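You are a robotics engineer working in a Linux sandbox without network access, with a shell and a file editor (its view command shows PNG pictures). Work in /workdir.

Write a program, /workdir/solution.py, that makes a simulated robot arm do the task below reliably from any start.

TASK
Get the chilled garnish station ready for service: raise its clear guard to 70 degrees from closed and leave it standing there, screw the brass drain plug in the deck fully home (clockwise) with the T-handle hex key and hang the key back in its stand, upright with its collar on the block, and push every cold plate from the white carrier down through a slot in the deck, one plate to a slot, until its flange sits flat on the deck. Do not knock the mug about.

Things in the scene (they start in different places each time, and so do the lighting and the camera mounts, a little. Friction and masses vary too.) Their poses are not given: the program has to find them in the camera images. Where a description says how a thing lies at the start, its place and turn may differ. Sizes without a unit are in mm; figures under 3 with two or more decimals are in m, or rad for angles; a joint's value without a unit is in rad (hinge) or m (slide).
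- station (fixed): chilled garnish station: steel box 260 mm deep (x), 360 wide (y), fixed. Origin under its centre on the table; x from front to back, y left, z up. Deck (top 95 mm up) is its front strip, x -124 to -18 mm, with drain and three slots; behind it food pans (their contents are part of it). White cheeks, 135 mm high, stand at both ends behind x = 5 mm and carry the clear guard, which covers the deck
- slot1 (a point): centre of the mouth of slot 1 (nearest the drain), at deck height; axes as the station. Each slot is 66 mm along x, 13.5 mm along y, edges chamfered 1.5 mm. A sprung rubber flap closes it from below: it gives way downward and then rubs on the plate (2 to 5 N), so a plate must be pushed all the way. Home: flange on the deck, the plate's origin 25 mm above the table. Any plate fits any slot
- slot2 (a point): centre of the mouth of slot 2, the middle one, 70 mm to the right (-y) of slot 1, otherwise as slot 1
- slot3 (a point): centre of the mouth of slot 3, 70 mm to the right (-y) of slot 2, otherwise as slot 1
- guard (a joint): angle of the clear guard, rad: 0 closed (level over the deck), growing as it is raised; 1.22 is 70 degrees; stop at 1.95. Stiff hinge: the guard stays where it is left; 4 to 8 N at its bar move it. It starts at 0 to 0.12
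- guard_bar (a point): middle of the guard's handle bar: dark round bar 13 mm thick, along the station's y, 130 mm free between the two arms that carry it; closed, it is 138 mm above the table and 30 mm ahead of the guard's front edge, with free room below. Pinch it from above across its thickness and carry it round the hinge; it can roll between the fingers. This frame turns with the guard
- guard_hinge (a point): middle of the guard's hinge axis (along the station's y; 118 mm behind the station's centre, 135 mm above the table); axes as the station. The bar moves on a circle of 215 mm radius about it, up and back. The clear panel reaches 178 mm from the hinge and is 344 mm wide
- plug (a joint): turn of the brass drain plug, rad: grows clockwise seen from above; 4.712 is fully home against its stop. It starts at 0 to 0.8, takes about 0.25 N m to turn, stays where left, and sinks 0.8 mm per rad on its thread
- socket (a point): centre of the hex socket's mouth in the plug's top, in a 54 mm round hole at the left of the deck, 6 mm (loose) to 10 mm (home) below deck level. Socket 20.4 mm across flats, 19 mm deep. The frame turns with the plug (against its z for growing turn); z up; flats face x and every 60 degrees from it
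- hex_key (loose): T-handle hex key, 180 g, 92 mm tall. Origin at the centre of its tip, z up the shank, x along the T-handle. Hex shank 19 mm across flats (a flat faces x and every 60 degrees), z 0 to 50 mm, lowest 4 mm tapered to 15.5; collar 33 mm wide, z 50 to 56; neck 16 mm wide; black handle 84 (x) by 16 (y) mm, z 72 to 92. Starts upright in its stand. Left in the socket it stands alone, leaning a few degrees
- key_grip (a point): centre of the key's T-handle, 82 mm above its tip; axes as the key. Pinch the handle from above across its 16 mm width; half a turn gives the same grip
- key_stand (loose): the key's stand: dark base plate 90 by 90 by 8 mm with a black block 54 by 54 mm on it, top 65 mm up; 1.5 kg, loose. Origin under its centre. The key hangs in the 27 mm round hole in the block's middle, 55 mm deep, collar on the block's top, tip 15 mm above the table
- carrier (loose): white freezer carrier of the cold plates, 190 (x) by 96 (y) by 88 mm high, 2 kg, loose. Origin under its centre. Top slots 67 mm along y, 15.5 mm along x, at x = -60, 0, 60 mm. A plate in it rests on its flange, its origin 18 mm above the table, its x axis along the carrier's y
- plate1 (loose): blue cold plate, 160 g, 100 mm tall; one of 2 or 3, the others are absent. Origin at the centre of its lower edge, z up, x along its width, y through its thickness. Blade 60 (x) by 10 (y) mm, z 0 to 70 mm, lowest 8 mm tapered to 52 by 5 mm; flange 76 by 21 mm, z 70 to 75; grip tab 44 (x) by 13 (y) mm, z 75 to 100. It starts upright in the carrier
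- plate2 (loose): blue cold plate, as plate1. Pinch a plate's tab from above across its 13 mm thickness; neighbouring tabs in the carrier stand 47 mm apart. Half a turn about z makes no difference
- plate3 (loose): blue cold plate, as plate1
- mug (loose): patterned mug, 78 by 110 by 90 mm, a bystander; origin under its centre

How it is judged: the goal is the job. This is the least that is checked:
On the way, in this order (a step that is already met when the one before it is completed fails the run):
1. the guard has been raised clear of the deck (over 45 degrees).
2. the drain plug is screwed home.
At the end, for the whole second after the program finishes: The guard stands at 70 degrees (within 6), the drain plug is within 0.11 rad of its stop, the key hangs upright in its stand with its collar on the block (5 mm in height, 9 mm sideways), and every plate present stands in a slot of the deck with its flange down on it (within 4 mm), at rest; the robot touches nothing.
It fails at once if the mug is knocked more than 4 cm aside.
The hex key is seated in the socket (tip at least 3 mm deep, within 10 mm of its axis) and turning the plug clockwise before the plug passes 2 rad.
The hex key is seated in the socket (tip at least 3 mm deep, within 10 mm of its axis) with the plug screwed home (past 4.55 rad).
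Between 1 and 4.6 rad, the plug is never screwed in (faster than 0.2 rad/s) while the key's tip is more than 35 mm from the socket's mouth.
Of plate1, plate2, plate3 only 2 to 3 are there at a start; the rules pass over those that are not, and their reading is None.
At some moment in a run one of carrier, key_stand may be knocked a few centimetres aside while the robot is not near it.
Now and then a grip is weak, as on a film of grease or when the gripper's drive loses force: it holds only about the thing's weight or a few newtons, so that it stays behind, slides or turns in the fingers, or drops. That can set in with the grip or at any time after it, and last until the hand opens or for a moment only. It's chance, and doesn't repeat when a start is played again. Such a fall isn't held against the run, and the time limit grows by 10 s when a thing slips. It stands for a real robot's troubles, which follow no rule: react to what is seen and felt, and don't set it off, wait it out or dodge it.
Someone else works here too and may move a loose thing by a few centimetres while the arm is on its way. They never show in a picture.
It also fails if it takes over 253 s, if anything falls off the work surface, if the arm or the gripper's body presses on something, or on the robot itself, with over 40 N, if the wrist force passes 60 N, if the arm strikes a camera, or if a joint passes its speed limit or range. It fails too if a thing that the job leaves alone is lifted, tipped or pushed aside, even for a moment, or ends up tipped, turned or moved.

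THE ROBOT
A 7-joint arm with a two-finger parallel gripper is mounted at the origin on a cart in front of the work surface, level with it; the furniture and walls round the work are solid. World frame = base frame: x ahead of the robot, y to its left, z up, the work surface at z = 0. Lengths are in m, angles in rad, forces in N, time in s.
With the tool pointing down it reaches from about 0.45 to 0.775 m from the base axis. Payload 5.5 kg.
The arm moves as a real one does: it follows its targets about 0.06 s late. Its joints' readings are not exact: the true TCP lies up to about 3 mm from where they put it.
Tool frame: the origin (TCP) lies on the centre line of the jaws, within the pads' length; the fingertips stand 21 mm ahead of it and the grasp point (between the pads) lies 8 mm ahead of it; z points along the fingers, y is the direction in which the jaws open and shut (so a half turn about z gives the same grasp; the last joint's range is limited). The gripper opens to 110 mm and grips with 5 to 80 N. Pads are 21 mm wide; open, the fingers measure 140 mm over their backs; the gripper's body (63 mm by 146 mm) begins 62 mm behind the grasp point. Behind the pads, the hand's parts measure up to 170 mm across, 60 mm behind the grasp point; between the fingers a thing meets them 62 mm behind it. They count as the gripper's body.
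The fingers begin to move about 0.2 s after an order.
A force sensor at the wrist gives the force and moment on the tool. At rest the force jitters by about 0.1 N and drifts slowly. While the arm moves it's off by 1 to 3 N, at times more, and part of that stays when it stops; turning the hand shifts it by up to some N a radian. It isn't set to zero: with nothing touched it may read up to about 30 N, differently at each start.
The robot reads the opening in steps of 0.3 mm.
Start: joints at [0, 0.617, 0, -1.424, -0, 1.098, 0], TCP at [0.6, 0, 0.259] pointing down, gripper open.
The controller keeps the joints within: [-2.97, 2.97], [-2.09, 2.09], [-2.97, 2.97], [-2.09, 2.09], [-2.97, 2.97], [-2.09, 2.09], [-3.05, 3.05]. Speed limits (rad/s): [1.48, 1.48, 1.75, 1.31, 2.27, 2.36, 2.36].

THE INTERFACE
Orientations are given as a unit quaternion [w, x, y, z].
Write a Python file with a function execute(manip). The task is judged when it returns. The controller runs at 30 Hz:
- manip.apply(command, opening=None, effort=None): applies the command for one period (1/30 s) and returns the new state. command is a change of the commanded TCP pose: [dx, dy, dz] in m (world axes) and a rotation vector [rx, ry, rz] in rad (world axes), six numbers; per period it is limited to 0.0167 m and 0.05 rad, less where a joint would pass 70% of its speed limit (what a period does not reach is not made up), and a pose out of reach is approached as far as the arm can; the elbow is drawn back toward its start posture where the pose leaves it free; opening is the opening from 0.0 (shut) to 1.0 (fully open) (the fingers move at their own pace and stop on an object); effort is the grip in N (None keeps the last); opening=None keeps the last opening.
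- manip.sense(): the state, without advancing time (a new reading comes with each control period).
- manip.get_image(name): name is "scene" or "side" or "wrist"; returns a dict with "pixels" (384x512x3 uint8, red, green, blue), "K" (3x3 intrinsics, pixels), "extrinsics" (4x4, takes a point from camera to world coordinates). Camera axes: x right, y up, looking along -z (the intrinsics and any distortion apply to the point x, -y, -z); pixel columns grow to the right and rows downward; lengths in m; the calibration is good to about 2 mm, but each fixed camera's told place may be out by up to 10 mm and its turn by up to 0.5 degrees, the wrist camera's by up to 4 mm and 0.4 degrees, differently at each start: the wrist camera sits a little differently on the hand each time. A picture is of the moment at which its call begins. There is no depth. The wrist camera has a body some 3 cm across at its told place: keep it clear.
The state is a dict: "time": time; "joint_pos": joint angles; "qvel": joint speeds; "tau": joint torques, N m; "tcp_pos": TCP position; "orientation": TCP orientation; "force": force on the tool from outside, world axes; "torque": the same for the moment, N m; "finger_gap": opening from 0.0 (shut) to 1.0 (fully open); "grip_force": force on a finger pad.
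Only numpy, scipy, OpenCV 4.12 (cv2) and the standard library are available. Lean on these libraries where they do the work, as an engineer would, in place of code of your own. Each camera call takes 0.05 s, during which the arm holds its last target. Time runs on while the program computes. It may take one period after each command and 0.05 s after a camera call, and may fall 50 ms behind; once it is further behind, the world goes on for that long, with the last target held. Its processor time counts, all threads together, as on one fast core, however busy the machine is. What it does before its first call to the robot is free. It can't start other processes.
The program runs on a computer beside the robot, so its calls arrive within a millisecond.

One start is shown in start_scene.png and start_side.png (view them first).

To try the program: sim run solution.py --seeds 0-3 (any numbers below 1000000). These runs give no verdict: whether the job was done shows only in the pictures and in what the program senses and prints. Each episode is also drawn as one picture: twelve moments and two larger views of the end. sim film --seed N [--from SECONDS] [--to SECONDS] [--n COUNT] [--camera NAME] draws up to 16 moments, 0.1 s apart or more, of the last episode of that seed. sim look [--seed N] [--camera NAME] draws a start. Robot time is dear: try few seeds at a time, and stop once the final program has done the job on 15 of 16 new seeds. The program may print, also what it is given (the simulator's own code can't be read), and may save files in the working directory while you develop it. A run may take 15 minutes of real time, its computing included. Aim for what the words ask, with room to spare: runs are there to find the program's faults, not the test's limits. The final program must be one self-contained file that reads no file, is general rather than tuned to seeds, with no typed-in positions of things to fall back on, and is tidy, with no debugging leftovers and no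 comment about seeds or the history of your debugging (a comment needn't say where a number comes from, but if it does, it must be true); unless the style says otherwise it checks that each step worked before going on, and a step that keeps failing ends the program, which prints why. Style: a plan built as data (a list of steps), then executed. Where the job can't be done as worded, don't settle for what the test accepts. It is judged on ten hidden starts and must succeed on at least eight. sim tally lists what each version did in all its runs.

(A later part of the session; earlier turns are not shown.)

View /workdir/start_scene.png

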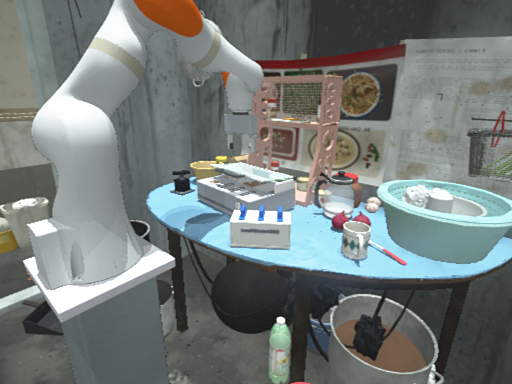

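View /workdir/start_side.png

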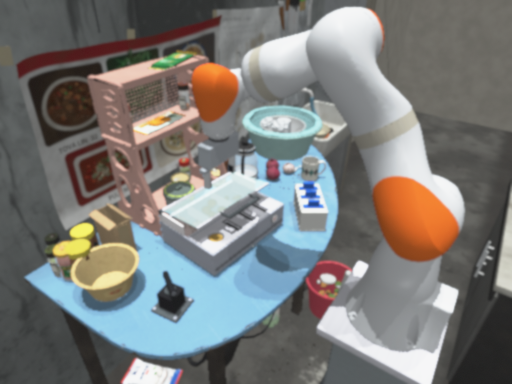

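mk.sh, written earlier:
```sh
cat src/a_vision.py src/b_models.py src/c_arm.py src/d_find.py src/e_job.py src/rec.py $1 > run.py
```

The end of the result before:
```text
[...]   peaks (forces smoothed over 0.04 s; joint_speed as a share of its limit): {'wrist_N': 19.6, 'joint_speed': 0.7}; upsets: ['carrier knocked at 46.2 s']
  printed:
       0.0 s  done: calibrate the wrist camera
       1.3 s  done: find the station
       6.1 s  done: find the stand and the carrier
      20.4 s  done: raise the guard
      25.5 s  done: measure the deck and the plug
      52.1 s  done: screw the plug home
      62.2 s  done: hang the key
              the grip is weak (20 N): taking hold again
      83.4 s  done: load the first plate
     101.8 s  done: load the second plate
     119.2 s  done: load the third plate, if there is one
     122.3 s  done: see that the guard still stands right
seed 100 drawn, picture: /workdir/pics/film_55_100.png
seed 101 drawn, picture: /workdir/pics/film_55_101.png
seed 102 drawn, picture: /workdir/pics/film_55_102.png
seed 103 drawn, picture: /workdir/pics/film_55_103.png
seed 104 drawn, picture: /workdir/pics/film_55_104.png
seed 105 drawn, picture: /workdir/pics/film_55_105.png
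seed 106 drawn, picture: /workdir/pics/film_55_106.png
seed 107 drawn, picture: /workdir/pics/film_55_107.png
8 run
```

```bash
cd /workdir; cat > ends.py <<'EOF'
import cv2,numpy as np,sys
out=sys.argv[1]; rows=[]
for n in sys.argv[2:]:
    a=cv2.imread(n)[675:].copy(); cv2.putText(a,n.split('_')[-1][:-4],(520,40),0,1.1,(0,255,255),3); rows.append(a)
cv2.imwrite(out,np.vstack(rows))
EOF
python3 ends.py pics/eA.png pics/film_55_10[0-3].png; python3 ends.py pics/eB.png pics/film_55_10[4-7].png
```

View /workdir/pics/eA.png

View /workdir/pics/eB.png

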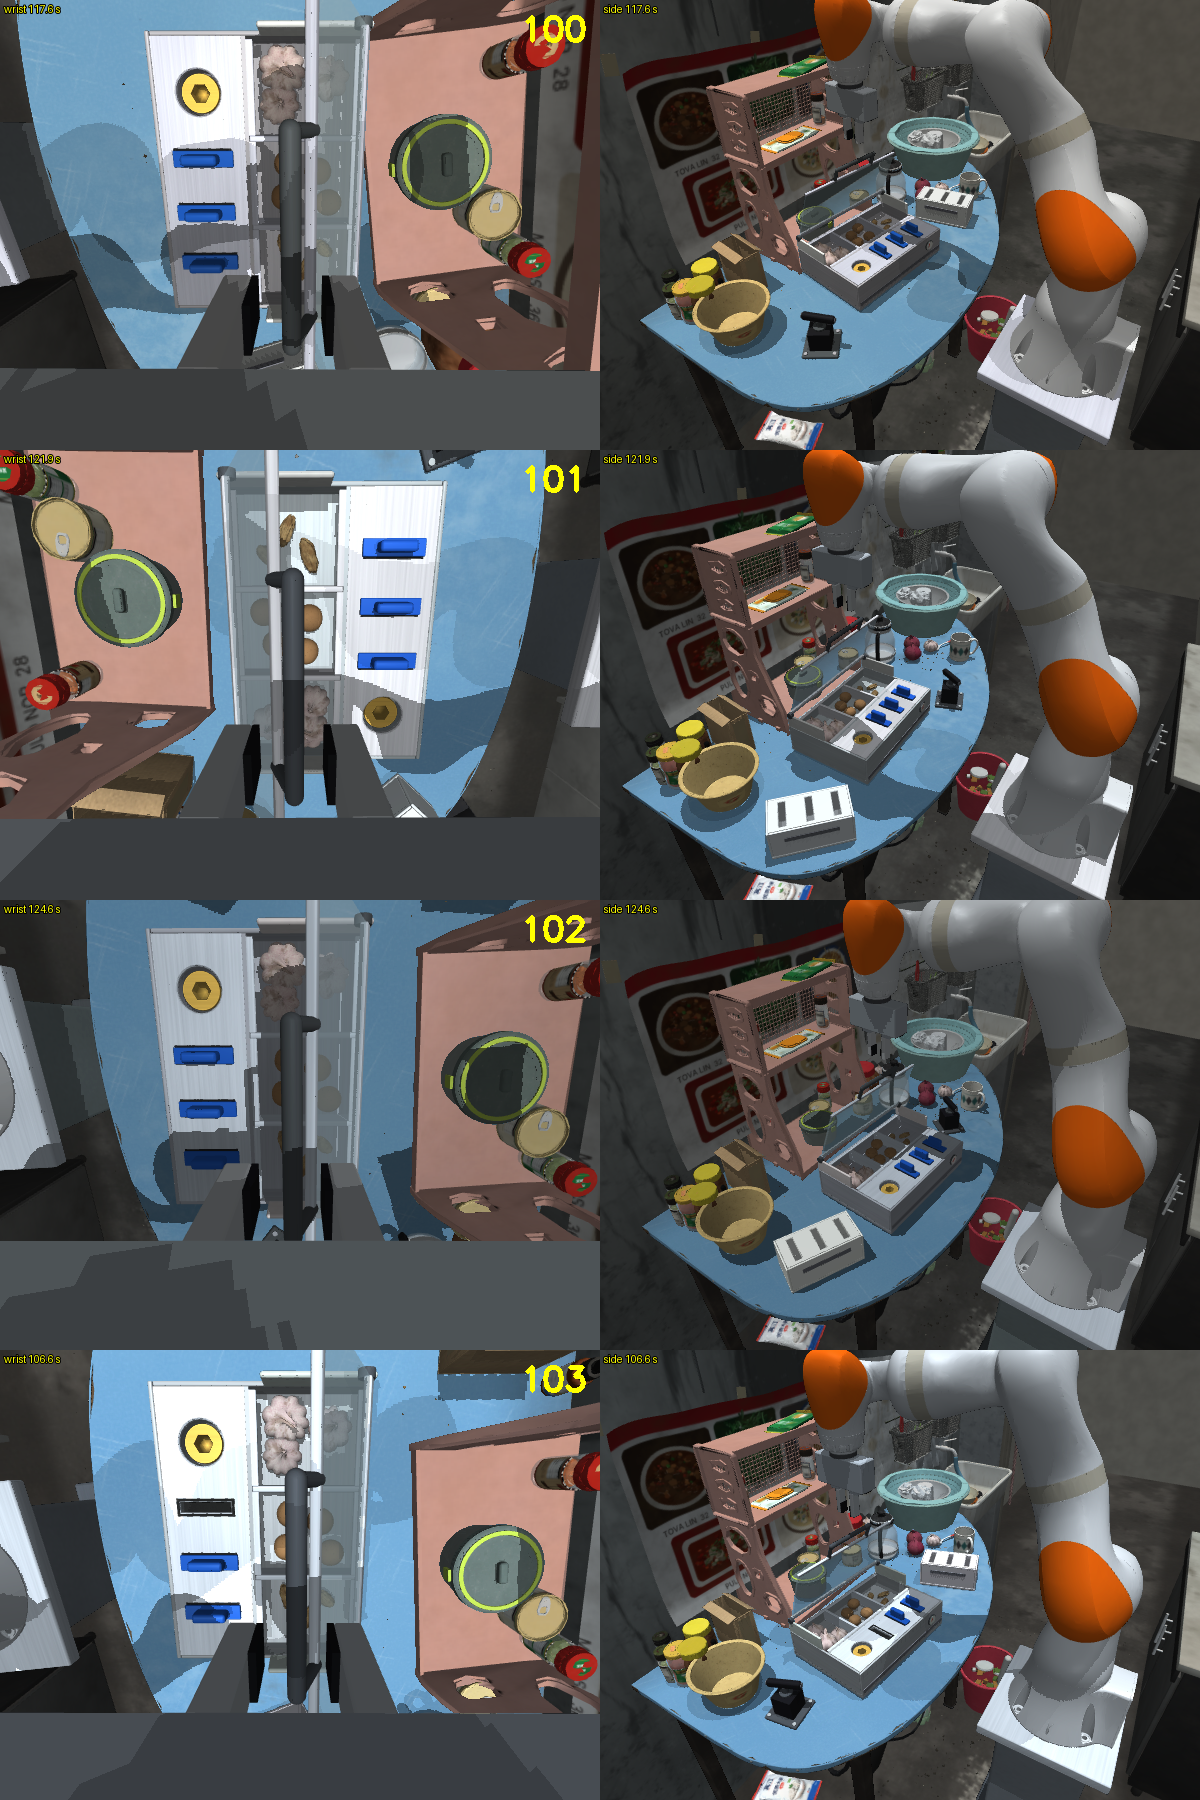

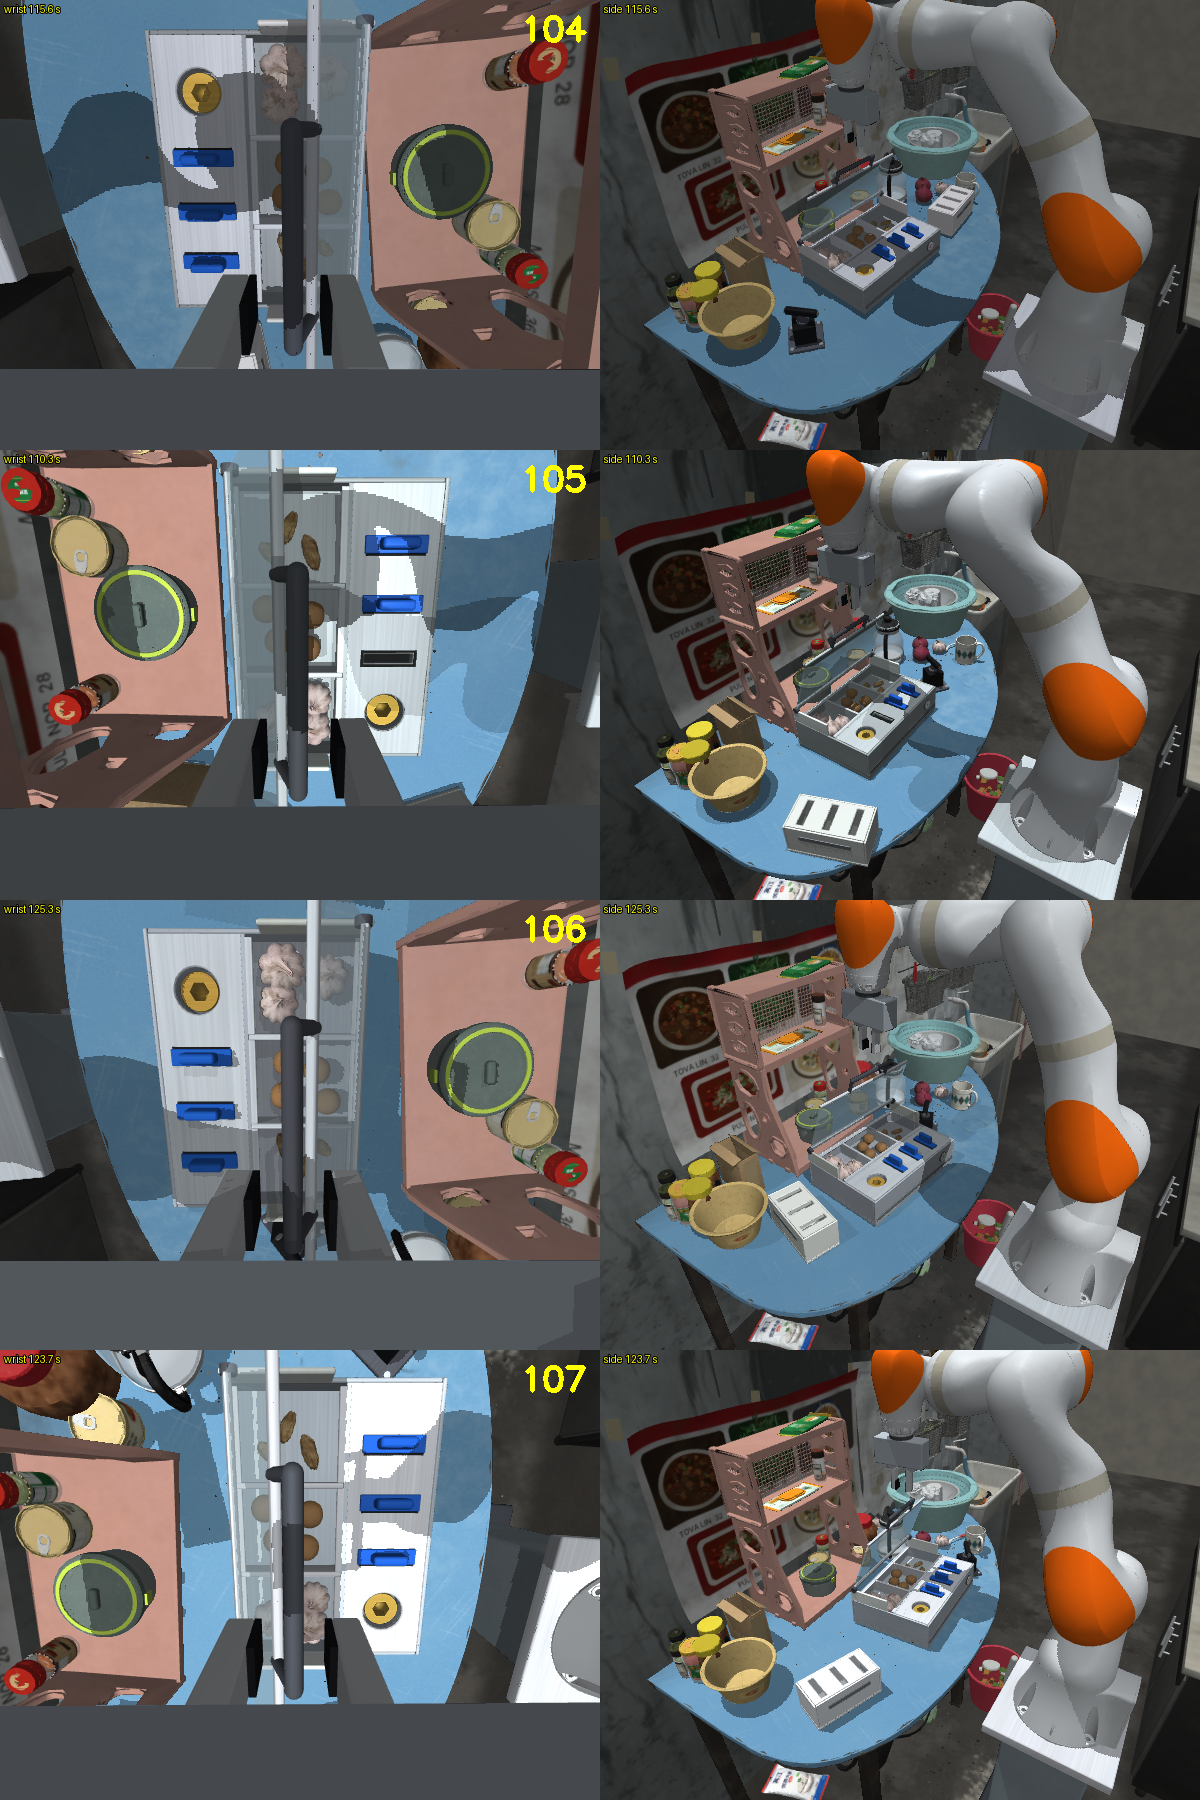

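```bash
cd /workdir; sim run solution.py --seeds 108-115 > o2.txt 2>&1; grep -vE "done: (calib|find|raise|measure)|printed" o2.txt | cut -c1-220; P=$(grep -o "/workdir/pics/film[^ ]*" o2.txt); python3 ends.py pics/eA.png $(echo $P | cut -d' ' -f1-4); python3 ends.py pics/eB.png $(echo $P | cut -d' ' -f5-8)
```

```text
seed 108: ran (124.78 s, 1.25 s of it while the program computed)
  peaks (forces smoothed over 0.04 s; joint_speed as a share of its limit): {'wrist_N': 24.94, 'joint_speed': 0.66}; upsets: ['carrier knocked at 48.6 s']
      55.1 s  done: screw the plug home
      65.0 s  done: hang the key
      84.7 s  done: load the first plate
     102.5 s  done: load the second plate
     120.3 s  done: load the third plate, if there is one
     123.4 s  done: see that the guard still stands right
seed 109: ran (103.77 s, 1.32 s of it while the program computed)
  peaks (forces smoothed over 0.04 s; joint_speed as a share of its limit): {'wrist_N': 20.91, 'joint_speed': 0.69}
      52.0 s  done: screw the plug home
      61.4 s  done: hang the key
      80.2 s  done: load the first plate
      97.0 s  done: load the second plate
      99.5 s  done: load the third plate, if there is one
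     102.4 s  done: see that the guard still stands right
seed 110: ran (168.83 s, 2.27 s of it while the program computed)
  peaks (forces smoothed over 0.04 s; joint_speed as a share of its limit): {'wrist_N': 20.84, 'joint_speed': 0.58}; upsets: ['key_stand knocked at 44.0 s']
      51.3 s  done: screw the plug home
      60.8 s  done: hang the key
      80.4 s  failed to load the first plate: the plate is not home
     105.5 s  done: load the first plate
     122.2 s  failed to load the second plate: the plate is not home
     147.3 s  done: load the second plate
     164.4 s  done: load the third plate, if there is one
     167.5 s  done: see that the guard still stands right
seed 111: ran (100.76 s, 1.07 s of it while the program computed)
  peaks (forces smoothed over 0.04 s; joint_speed as a share of its limit): {'wrist_N': 19.06, 'joint_speed': 0.7}; upsets: ['carrier knocked at 11.6 s']
      51.2 s  done: screw the plug home
      60.9 s  done: hang the key
      80.5 s  done: load the first plate
      85.9 s  failed to load the second plate: a finger landed on it
      90.4 s  failed to load the second plate: a finger landed on it
      94.9 s  failed to load the second plate: a finger landed on it
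      99.5 s  failed to load the second plate: a finger landed on it
    Giving up: could not load the second plate in 4 tries.
seed 112: ran (145.83 s, 2.12 s of it while the program computed)
  peaks (forces smoothed over 0.04 s; joint_speed as a share of its limit): {'wrist_N': 17.85, 'joint_speed': 0.58}; upsets: ['carrier knocked at 48.4 s']
      51.8 s  done: screw the plug home
      61.1 s  done: hang the key
      80.9 s  failed to load the first plate: the plate is not home
     105.9 s  done: load the first plate
     123.4 s  done: load the second plate
     141.4 s  done: load the third plate, if there is one
     144.5 s  done: see that the guard still stands right
seed 113: ran (107.03 s, 1.25 s of it while the program computed)
  peaks (forces smoothed over 0.04 s; joint_speed as a share of its limit): {'wrist_N': 23.81, 'joint_speed': 0.65}
      51.2 s  done: screw the plug home
      61.1 s  done: hang the key
      81.2 s  done: load the first plate
      99.7 s  done: load the second plate
     102.8 s  done: load the third plate, if there is one
     105.7 s  done: see that the guard still stands right
seed 114: ran (119.27 s, 1.33 s of it while the program computed)
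  peaks (forces smoothed over 0.04 s; joint_speed as a share of its limit): {'wrist_N': 20.26, 'joint_speed': 0.67}; upsets: ['carrier knocked at 8.0 s']
      50.8 s  done: screw the plug home
      60.5 s  done: hang the key
      79.5 s  done: load the first plate
      97.2 s  done: load the second plate
     114.8 s  done: load the third plate, if there is one
     117.9 s  done: see that the guard still stands right
seed 115: ran (108.83 s, 1.35 s of it while the program computed)
  peaks (forces smoothed over 0.04 s; joint_speed as a share of its limit): {'wrist_N': 14.64, 'joint_speed': 0.7}; upsets: ['carrier knocked at 30.7 s']
      53.0 s  done: screw the plug home
      63.4 s  done: hang the key
      83.5 s  done: load the first plate
     101.8 s  done: load the second plate
     104.8 s  done: load the third plate, if there is one
     107.5 s  done: see that the guard still stands right
seed 108 drawn, picture: /workdir/pics/film_63_108.png
seed 109 drawn, picture: /workdir/pics/film_63_109.png
seed 110 drawn, picture: /workdir/pics/film_63_110.png
seed 111 drawn, picture: /workdir/pics/film_63_111.png
seed 112 drawn, picture: /workdir/pics/film_63_112.png
seed 113 drawn, picture: /workdir/pics/film_63_113.png
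seed 114 drawn, picture: /workdir/pics/film_63_114.png
seed 115 drawn, picture: /workdir/pics/film_63_115.png
8 run
```

```bash
cd /workdir; sh mk.sh; cp run.py run_b.py; sim run run_b.py --seeds 110,111 > o3.txt 2>&1; awk '/^seed|data\//{print;p=0} /hang the key/{p=1} p' o3.txt | cut -c1-190
```

View /workdir/pics/eA.png

View /workdir/pics/eB.png

```text
seed 110: ran (146.46 s, 2.01 s of it while the program computed)
    data/r_4138_24296
      63.1 s  done: hang the key
           plate Fit([ 0.382  -0.3552  1.4241  0.0155] 1.00 [1. 1.])
           plate Fit([ 0.4422 -0.3641  1.422   0.0154] 1.00 [0. 1.])
           plate Fit([ 0.5022 -0.3735  1.4217  0.0157] 1.00 [0. 1.])
           pinch [-0.1759 -0.37    0.1065] 0.1777
           plate Fit([ 0.502  -0.3737  1.4185  0.018 ] 0.97 [0.94 0.99])
           plate Fit([ 0.443  -0.3642  1.4153  0.0178] 0.94 [0.86 0.98])
           plate Fit([ 0.3832 -0.3557  1.4208  0.018 ] 1.00 [0. 1.])
           in hand Fit([-0.0005  0.     -0.0386] 0.92 [0.44 1.  ])
           insert (0, 0) True -0.0076 [-0.2525 -0.2328  3.0526 -0.1009  0.1149 -0.0058] [ 0.     0.    -0.013  0.     0.     0.   ]
           inserted [-5.2878 -1.4183 23.696  -0.2085  1.0482 -0.0016] [ 0.     -0.     -0.0001  0.      0.      0.    ] 12.7759 45.0059
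           loaded Fit([ 0.4867 -0.0913 -0.0028  0.028 ] 0.88 [0.   0.88]) [-0.0715 -0.106   0.028 ]
      82.7 s  done: load the first plate
           plate Fit([ 0.5028 -0.3733  1.4222  0.0145] 1.00 [0. 1.])
           plate Fit([ 0.4427 -0.3638  1.4227  0.0157] 1.00 [0. 1.])
           pinch [-0.1153 -0.3786  0.1067] 0.1774
           plate Fit([ 0.5025 -0.3738  1.4152  0.0179] 0.93 [0.82 0.98])
           plate Fit([ 0.4428 -0.3643  1.4212  0.0179] 1.00 [0. 1.])
           in hand Fit([-0.0005 -0.     -0.038 ] 0.90 [0.44 0.98])
           insert (0, 0) True -0.0076 [-0.583  -0.1232  3.069  -0.1334  0.1017  0.0048] [ 0.     0.    -0.013  0.     0.     0.   ]
           inserted [-5.4011 -2.3543 21.7897 -0.4291  0.9589 -0.002 ] [ 0.     -0.     -0.0002  0.      0.      0.    ] 12.7759 45.0031
           loaded Fit([ 0.4875 -0.0216 -0.0022  0.0325] 0.88 [0.   0.88]) [-0.0708 -0.0363  0.0325]
     100.0 s  failed to load the second plate: the plate is not home
           plate Fit([ 0.5024 -0.3735  1.423   0.0151] 1.00 [0. 1.])
           fallen 0.1030 1.0000 0.6923 0.6923 1.0000 1.0000 [ 0.493  -0.0198  0.0481] [-0.0905 -0.0227  0.9956] -0.0905
           fallen 0.1030 1.5000 0.9890 0.9890 1.0000 1.0000 [ 0.4938 -0.0163  0.0295] [-0.1022 -0.0706  0.9923] 0.1018
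           option 21 [ 0.4888 -0.023   0.123  -1.5805 -0.1029  0.0007] 44.0000 True
           down [0. 0. 0. 0. 0. 0.]
           in hand Fit([-0.0034 -0.     -0.0057 -0.0037 -0.0995  0.007 ] 0.99 [1.   0.   0.98])
           insert (0, 0) True -0.0077 [-0.0809 -0.1241 -0.0087  0.0037 -0.0012  0.0008] [-0.     0.    -0.013 -0.    -0.     0.   ]
           inserted [-3.0253  0.5476 21.8851 -0.3942  1.1911 -0.1222] [-0.    -0.    -0.002 -0.    -0.     0.   ] 43.3271 60.0749
           loaded Fit([ 0.486  -0.022  -0.0019  0.0261] 0.99 [1.   0.98]) [-0.0723 -0.0367  0.0261]
     124.9 s  done: load the second plate
           plate Fit([ 0.5022 -0.3736  1.4221  0.0156] 1.00 [0. 1.])
           pinch [-0.0558 -0.3883  0.1066] 0.1703
           plate Fit([ 0.5023 -0.3739  1.4214  0.018 ] 1.00 [0. 1.])
           in hand Fit([-0.0006 -0.0002 -0.0433] 0.92 [0.44 1.  ])
           insert (0, 0) True -0.0076 [-0.6752 -0.5249  3.3631 -0.1452  0.1189  0.0023] [ 0.    -0.    -0.013  0.     0.     0.   ]
           inserted [-5.1823 -3.1843 22.5908 -0.586   1.0189 -0.0091] [ 0.     -0.     -0.0002  0.      0.      0.    ] 12.7759 45.0010
           loaded Fit([ 0.4869  0.048  -0.0019  0.0275] 0.98 [0.   0.98]) [-0.0715  0.0332  0.0275]
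     141.9 s  done: load the third plate, if there is one
           guard Fit([ 1.2187 -0.0003  0.0001] 0.71 [0.71 0.85 0.45])
     145.0 s  done: see that the guard still stands right
seed 111: ran (100.52 s, 0.83 s of it while the program computed)
    data/r_12116_16600
      60.7 s  done: hang the key
           plate Fit([0.5735 0.1216 0.4449 0.0168] 1.00 [1. 1.])
           plate Fit([0.5474 0.1758 0.442  0.0166] 1.00 [0. 1.])
           pinch [0.0779 0.2977 0.1076] 0.0462
           plate Fit([0.5735 0.1222 0.4463 0.0182] 0.94 [0.77 1.  ])
           plate Fit([0.5479 0.1762 0.4412 0.0186] 1.00 [0. 1.])
           in hand Fit([-0.0003  0.0001 -0.018 ] 1.00 [1. 1.])
           insert (0, 0) True -0.0076 [-0.5204 -0.4154  3.1924 -0.0447  0.1093 -0.0041] [ 0.    -0.    -0.013  0.     0.     0.   ]
           inserted [-3.7664 -0.4818 18.565  -0.0139  0.6252 -0.0105] [ 0.     -0.      0.0005  0.      0.      0.    ] 12.7759 45.0069
           loaded Fit([ 0.4399 -0.2414  0.1017  0.0266] 1.00 [0. 1.]) [-0.0716 -0.1063  0.0266]
      80.2 s  done: load the first plate
           plate Fit([0.5733 0.1222 0.4415 0.017 ] 1.00 [0. 1.])
           pinch [0.0981 0.2418 0.108 ] -0.0070
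           plate Fit([0.5735 0.1223 0.4413 0.0185] 1.00 [0. 1.])
      85.7 s  failed to load the second plate: a finger landed on it
           plate Fit([0.5732 0.1221 0.4419 0.0167] 1.00 [0. 1.])
           pinch [0.0981 0.2416 0.1077] -0.0071
           plate Fit([0.5735 0.1223 0.4415 0.0185] 1.00 [0. 1.])
      90.2 s  failed to load the second plate: a finger landed on it
           plate Fit([0.5732 0.1221 0.4415 0.0166] 1.00 [0. 1.])
           pinch [0.0981 0.2416 0.1076] -0.0071
           plate Fit([0.5735 0.1222 0.4416 0.0185] 1.00 [0. 1.])
      94.7 s  failed to load the second plate: a finger landed on it
           plate Fit([0.5733 0.122  0.442  0.0167] 1.00 [0. 1.])
           pinch [0.0981 0.2416 0.1077] -0.0071
           plate Fit([0.5735 0.1222 0.4415 0.0185] 1.00 [0. 1.])
      99.2 s  failed to load the second plate: a finger landed on it
    Giving up: could not load the second plate in 4 tries.
seed 110 drawn, picture: /workdir/pics/film_65_110.png
seed 111 drawn, picture: /workdir/pics/film_65_111.png
```

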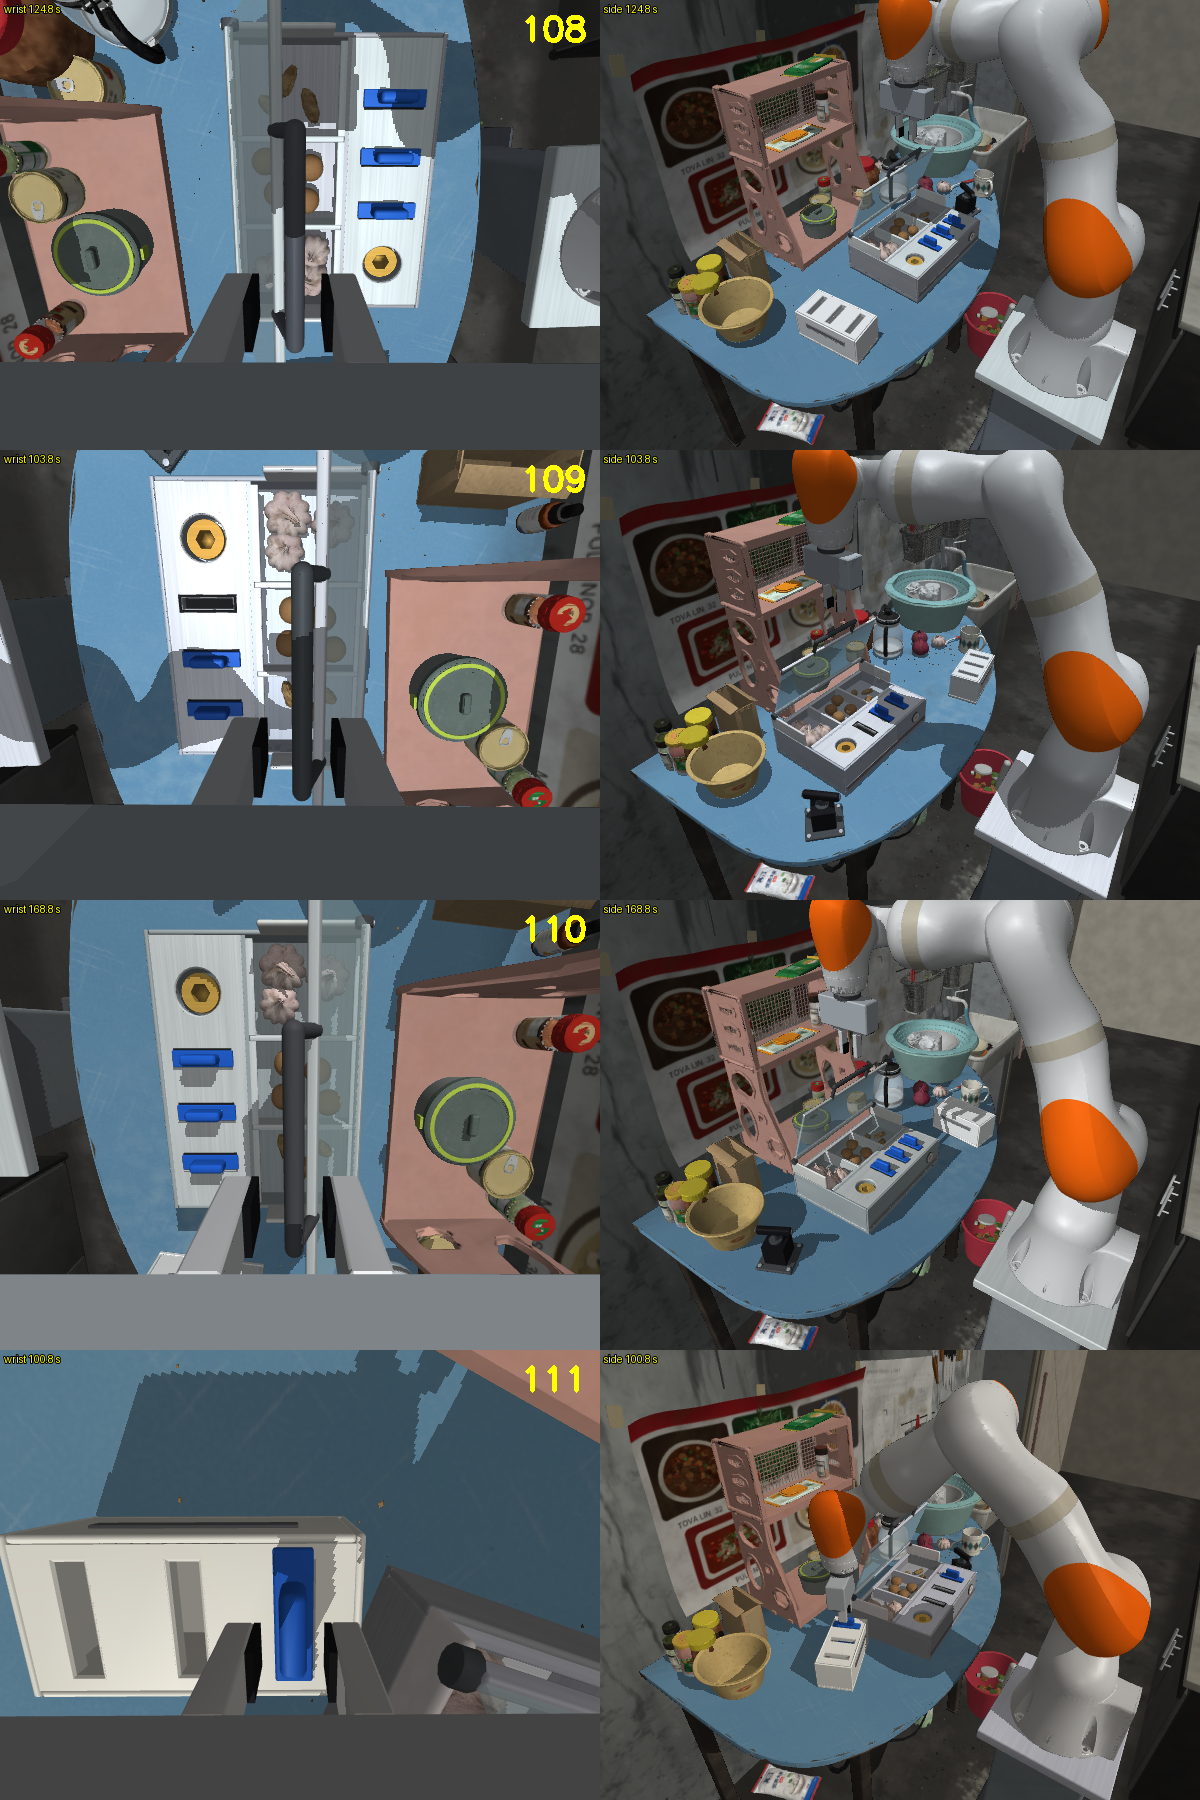

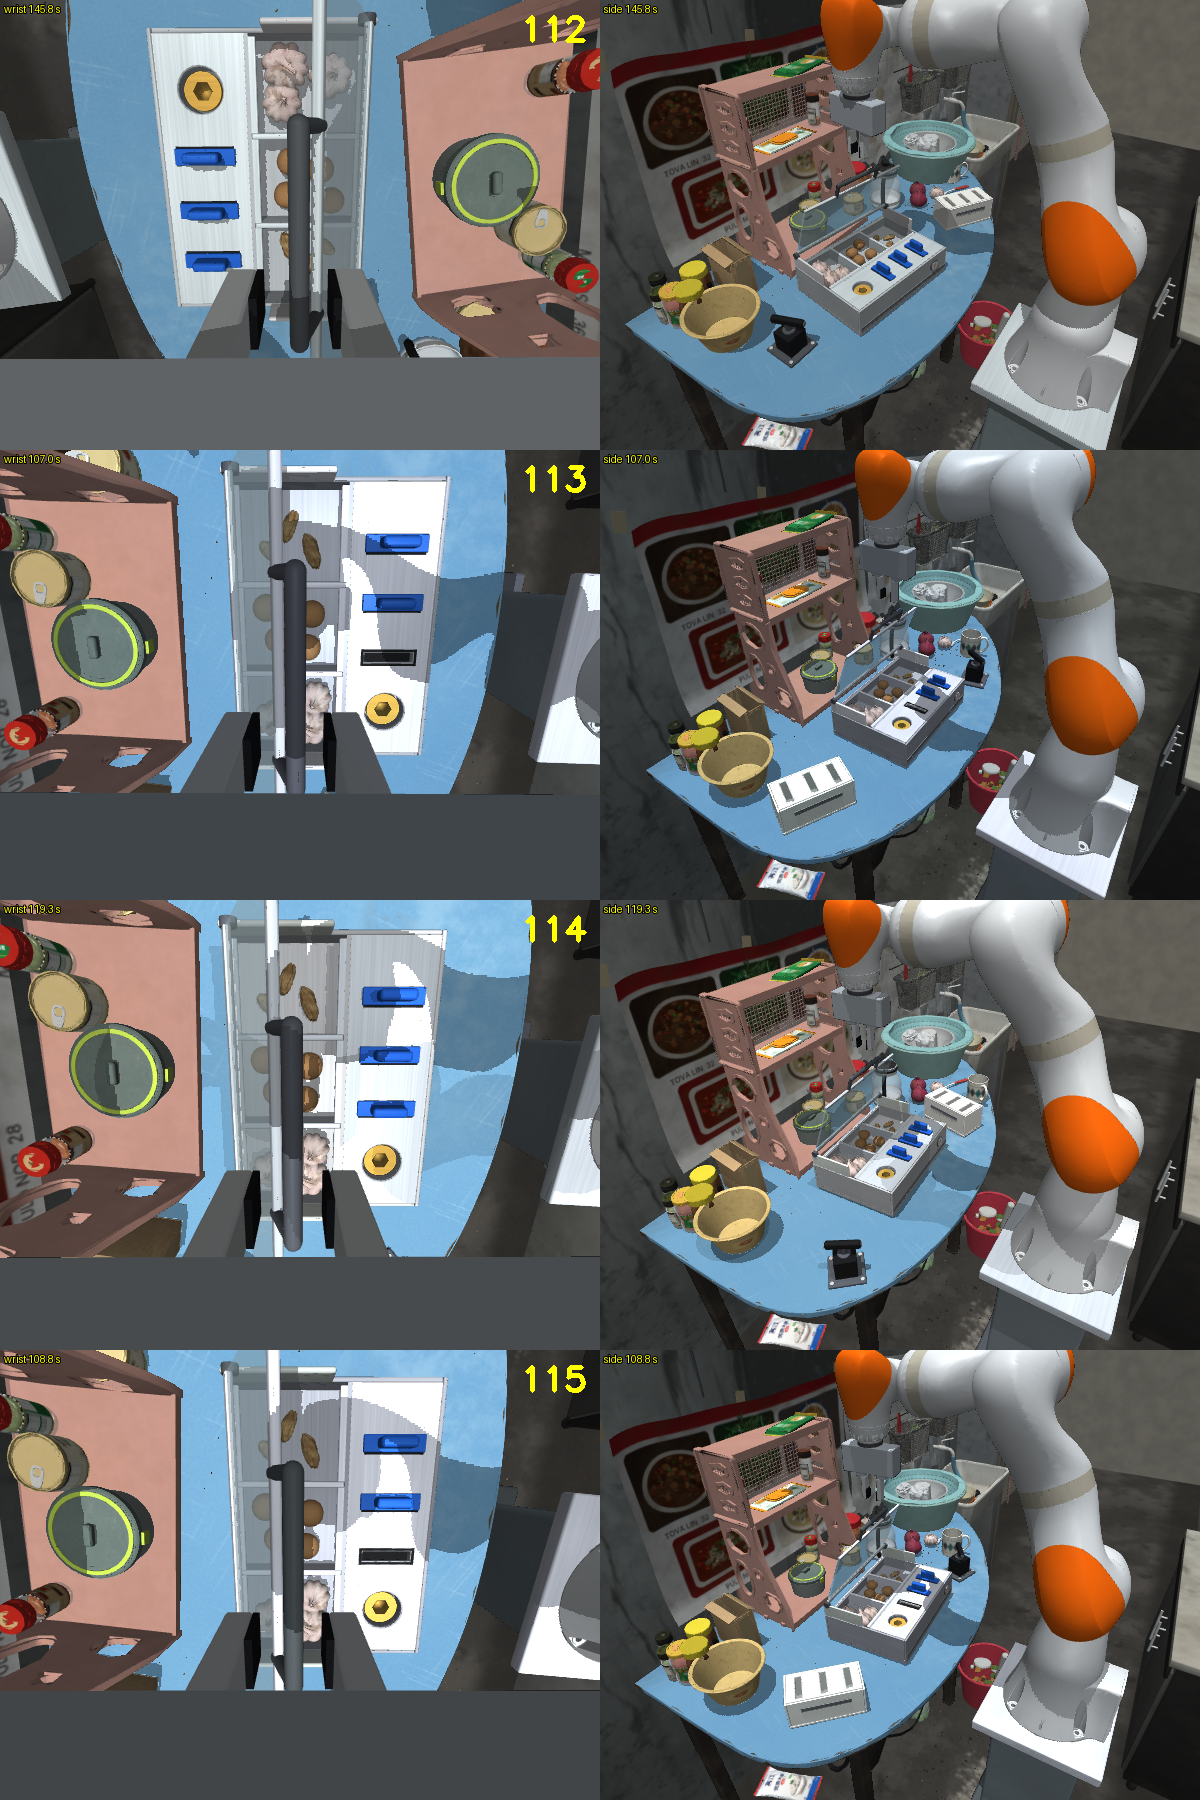

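```bash
cd /workdir; md5sum solution.py; grep -nE "LOG|seed|pickle|open\(.*['\"]|debug" solution.py; grep -n "^import\|^from" solution.py; sim tally | tail -25 | cut -c1-200
```

```text
1a4290d9cc8a837513f5f2bada4579ae  solution.py
947:        arm.open(np.clip(arm.gap + 12 * (arm.state["grip_force"] > 0), READY_GAP, FULL_GAP))
8:import itertools
9:from collections import namedtuple
11:import cv2
12:import numpy as np
13:from scipy.optimize import least_squares
14:from scipy.spatial.transform import Rotation
versions 1-6: 23 runs
version 7, run_dk.py: 3 runs, on seeds 8-10; peak wrist force 23 N, highest fall 186 mm, largest shift of a thing to be left alone 34 mm
version 8, run_dk.py: 4 runs, on seeds 8,10-12; peak wrist force 38 N, highest fall 117 mm, largest shift of a thing to be left alone 53 mm
version 9, run_dk.py: 3 runs, on seeds 4,10,12; peak wrist force 61 N, highest fall 114 mm, largest shift of a thing to be left alone 53 mm
version 10, run_dp.py: 2 runs, on seeds 3,9; peak wrist force 24 N, highest fall 57 mm, largest shift of a thing to be left alone 0 mm
version 11, run_b.py: 4 runs, on seeds 1,3,6,9; peak wrist force 22 N, highest fall 0 mm, largest shift of a thing to be left alone 49 mm
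version 12, run_b.py: 2 runs, on seeds 1,3; peak wrist force 21 N, highest fall 0 mm, largest shift of a thing to be left alone 0 mm
version 13, run_dk.py: 2 runs, on seeds 4,12; peak wrist force 42 N, highest fall 123 mm, largest shift of a thing to be left alone 53 mm
version 14, run_dp.py: 2 runs, on seeds 5,9; peak wrist force 28 N, highest fall 36 mm, largest shift of a thing to be left alone 0 mm
version 15, run_dk.py: 1 runs, on seeds 4; peak wrist force 12 N, highest fall 63 mm, largest shift of a thing to be left alone 0 mm
version 16, run_dp.py: 1 runs, on seeds 5; peak wrist force 20 N, highest fall 43 mm, largest shift of a thing to be left alone 0 mm
version 17, solution.py as it stands: 16 runs, on seeds 100-115; peak wrist force 25 N, highest fall 0 mm, largest shift of a thing to be left alone 61 mm
version 18, run_b.py: 2 runs, on seeds 110-111; peak wrist force 21 N, highest fall 0 mm, largest shift of a thing to be left alone 61 mm
```

```bash
cd /workdir; grep -E "^seed|upsets" o3.txt | cut -c1-200; awk '/^seed 111: ran/{p=1} p' o3.txt | grep -E "plate Fit|done: (find the stand|hang)" | head -9; sim tally | head -5 | cut -c1-300
```

```text
seed 110: ran (146.46 s, 2.01 s of it while the program computed)
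  peaks (forces smoothed over 0.04 s; joint_speed as a share of its limit): {'wrist_N': 20.66, 'joint_speed': 0.59}; upsets: ['key_stand knocked at 44.0 s']
seed 111: ran (100.52 s, 0.83 s of it while the program computed)
  peaks (forces smoothed over 0.04 s; joint_speed as a share of its limit): {'wrist_N': 16.3, 'joint_speed': 0.7}; upsets: ['carrier knocked at 11.6 s']
seed 110 drawn, picture: /workdir/pics/film_65_110.png
seed 111 drawn, picture: /workdir/pics/film_65_111.png
           plate Fit([0.5891 0.1754 0.4282 0.0158] 1.00 [0. 1.])
           plate Fit([0.5625 0.2301 0.4289 0.0158] 1.00 [0. 1.])
       6.1 s  done: find the stand and the carrier
      60.7 s  done: hang the key
           plate Fit([0.5735 0.1216 0.4449 0.0168] 1.00 [1. 1.])
           plate Fit([0.5474 0.1758 0.442  0.0166] 1.00 [0. 1.])
           plate Fit([0.5735 0.1222 0.4463 0.0182] 0.94 [0.77 1.  ])
           plate Fit([0.5479 0.1762 0.4412 0.0186] 1.00 [0. 1.])
           plate Fit([0.5733 0.1222 0.4415 0.017 ] 1.00 [0. 1.])
versions 1-6: 23 runs
version 7, run_dk.py: 3 runs, on seeds 8-10; peak wrist force 23 N, highest fall 186 mm, largest shift of a thing to be left alone 34 mm
version 8, run_dk.py: 4 runs, on seeds 8,10-12; peak wrist force 38 N, highest fall 117 mm, largest shift of a thing to be left alone 53 mm
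version 9, run_dk.py: 3 runs, on seeds 4,10,12; peak wrist force 61 N, highest fall 114 mm, largest shift of a thing to be left alone 53 mm
version 10, run_dp.py: 2 runs, on seeds 3,9; peak wrist force 24 N, highest fall 57 mm, largest shift of a thing to be left alone 0 mm
```

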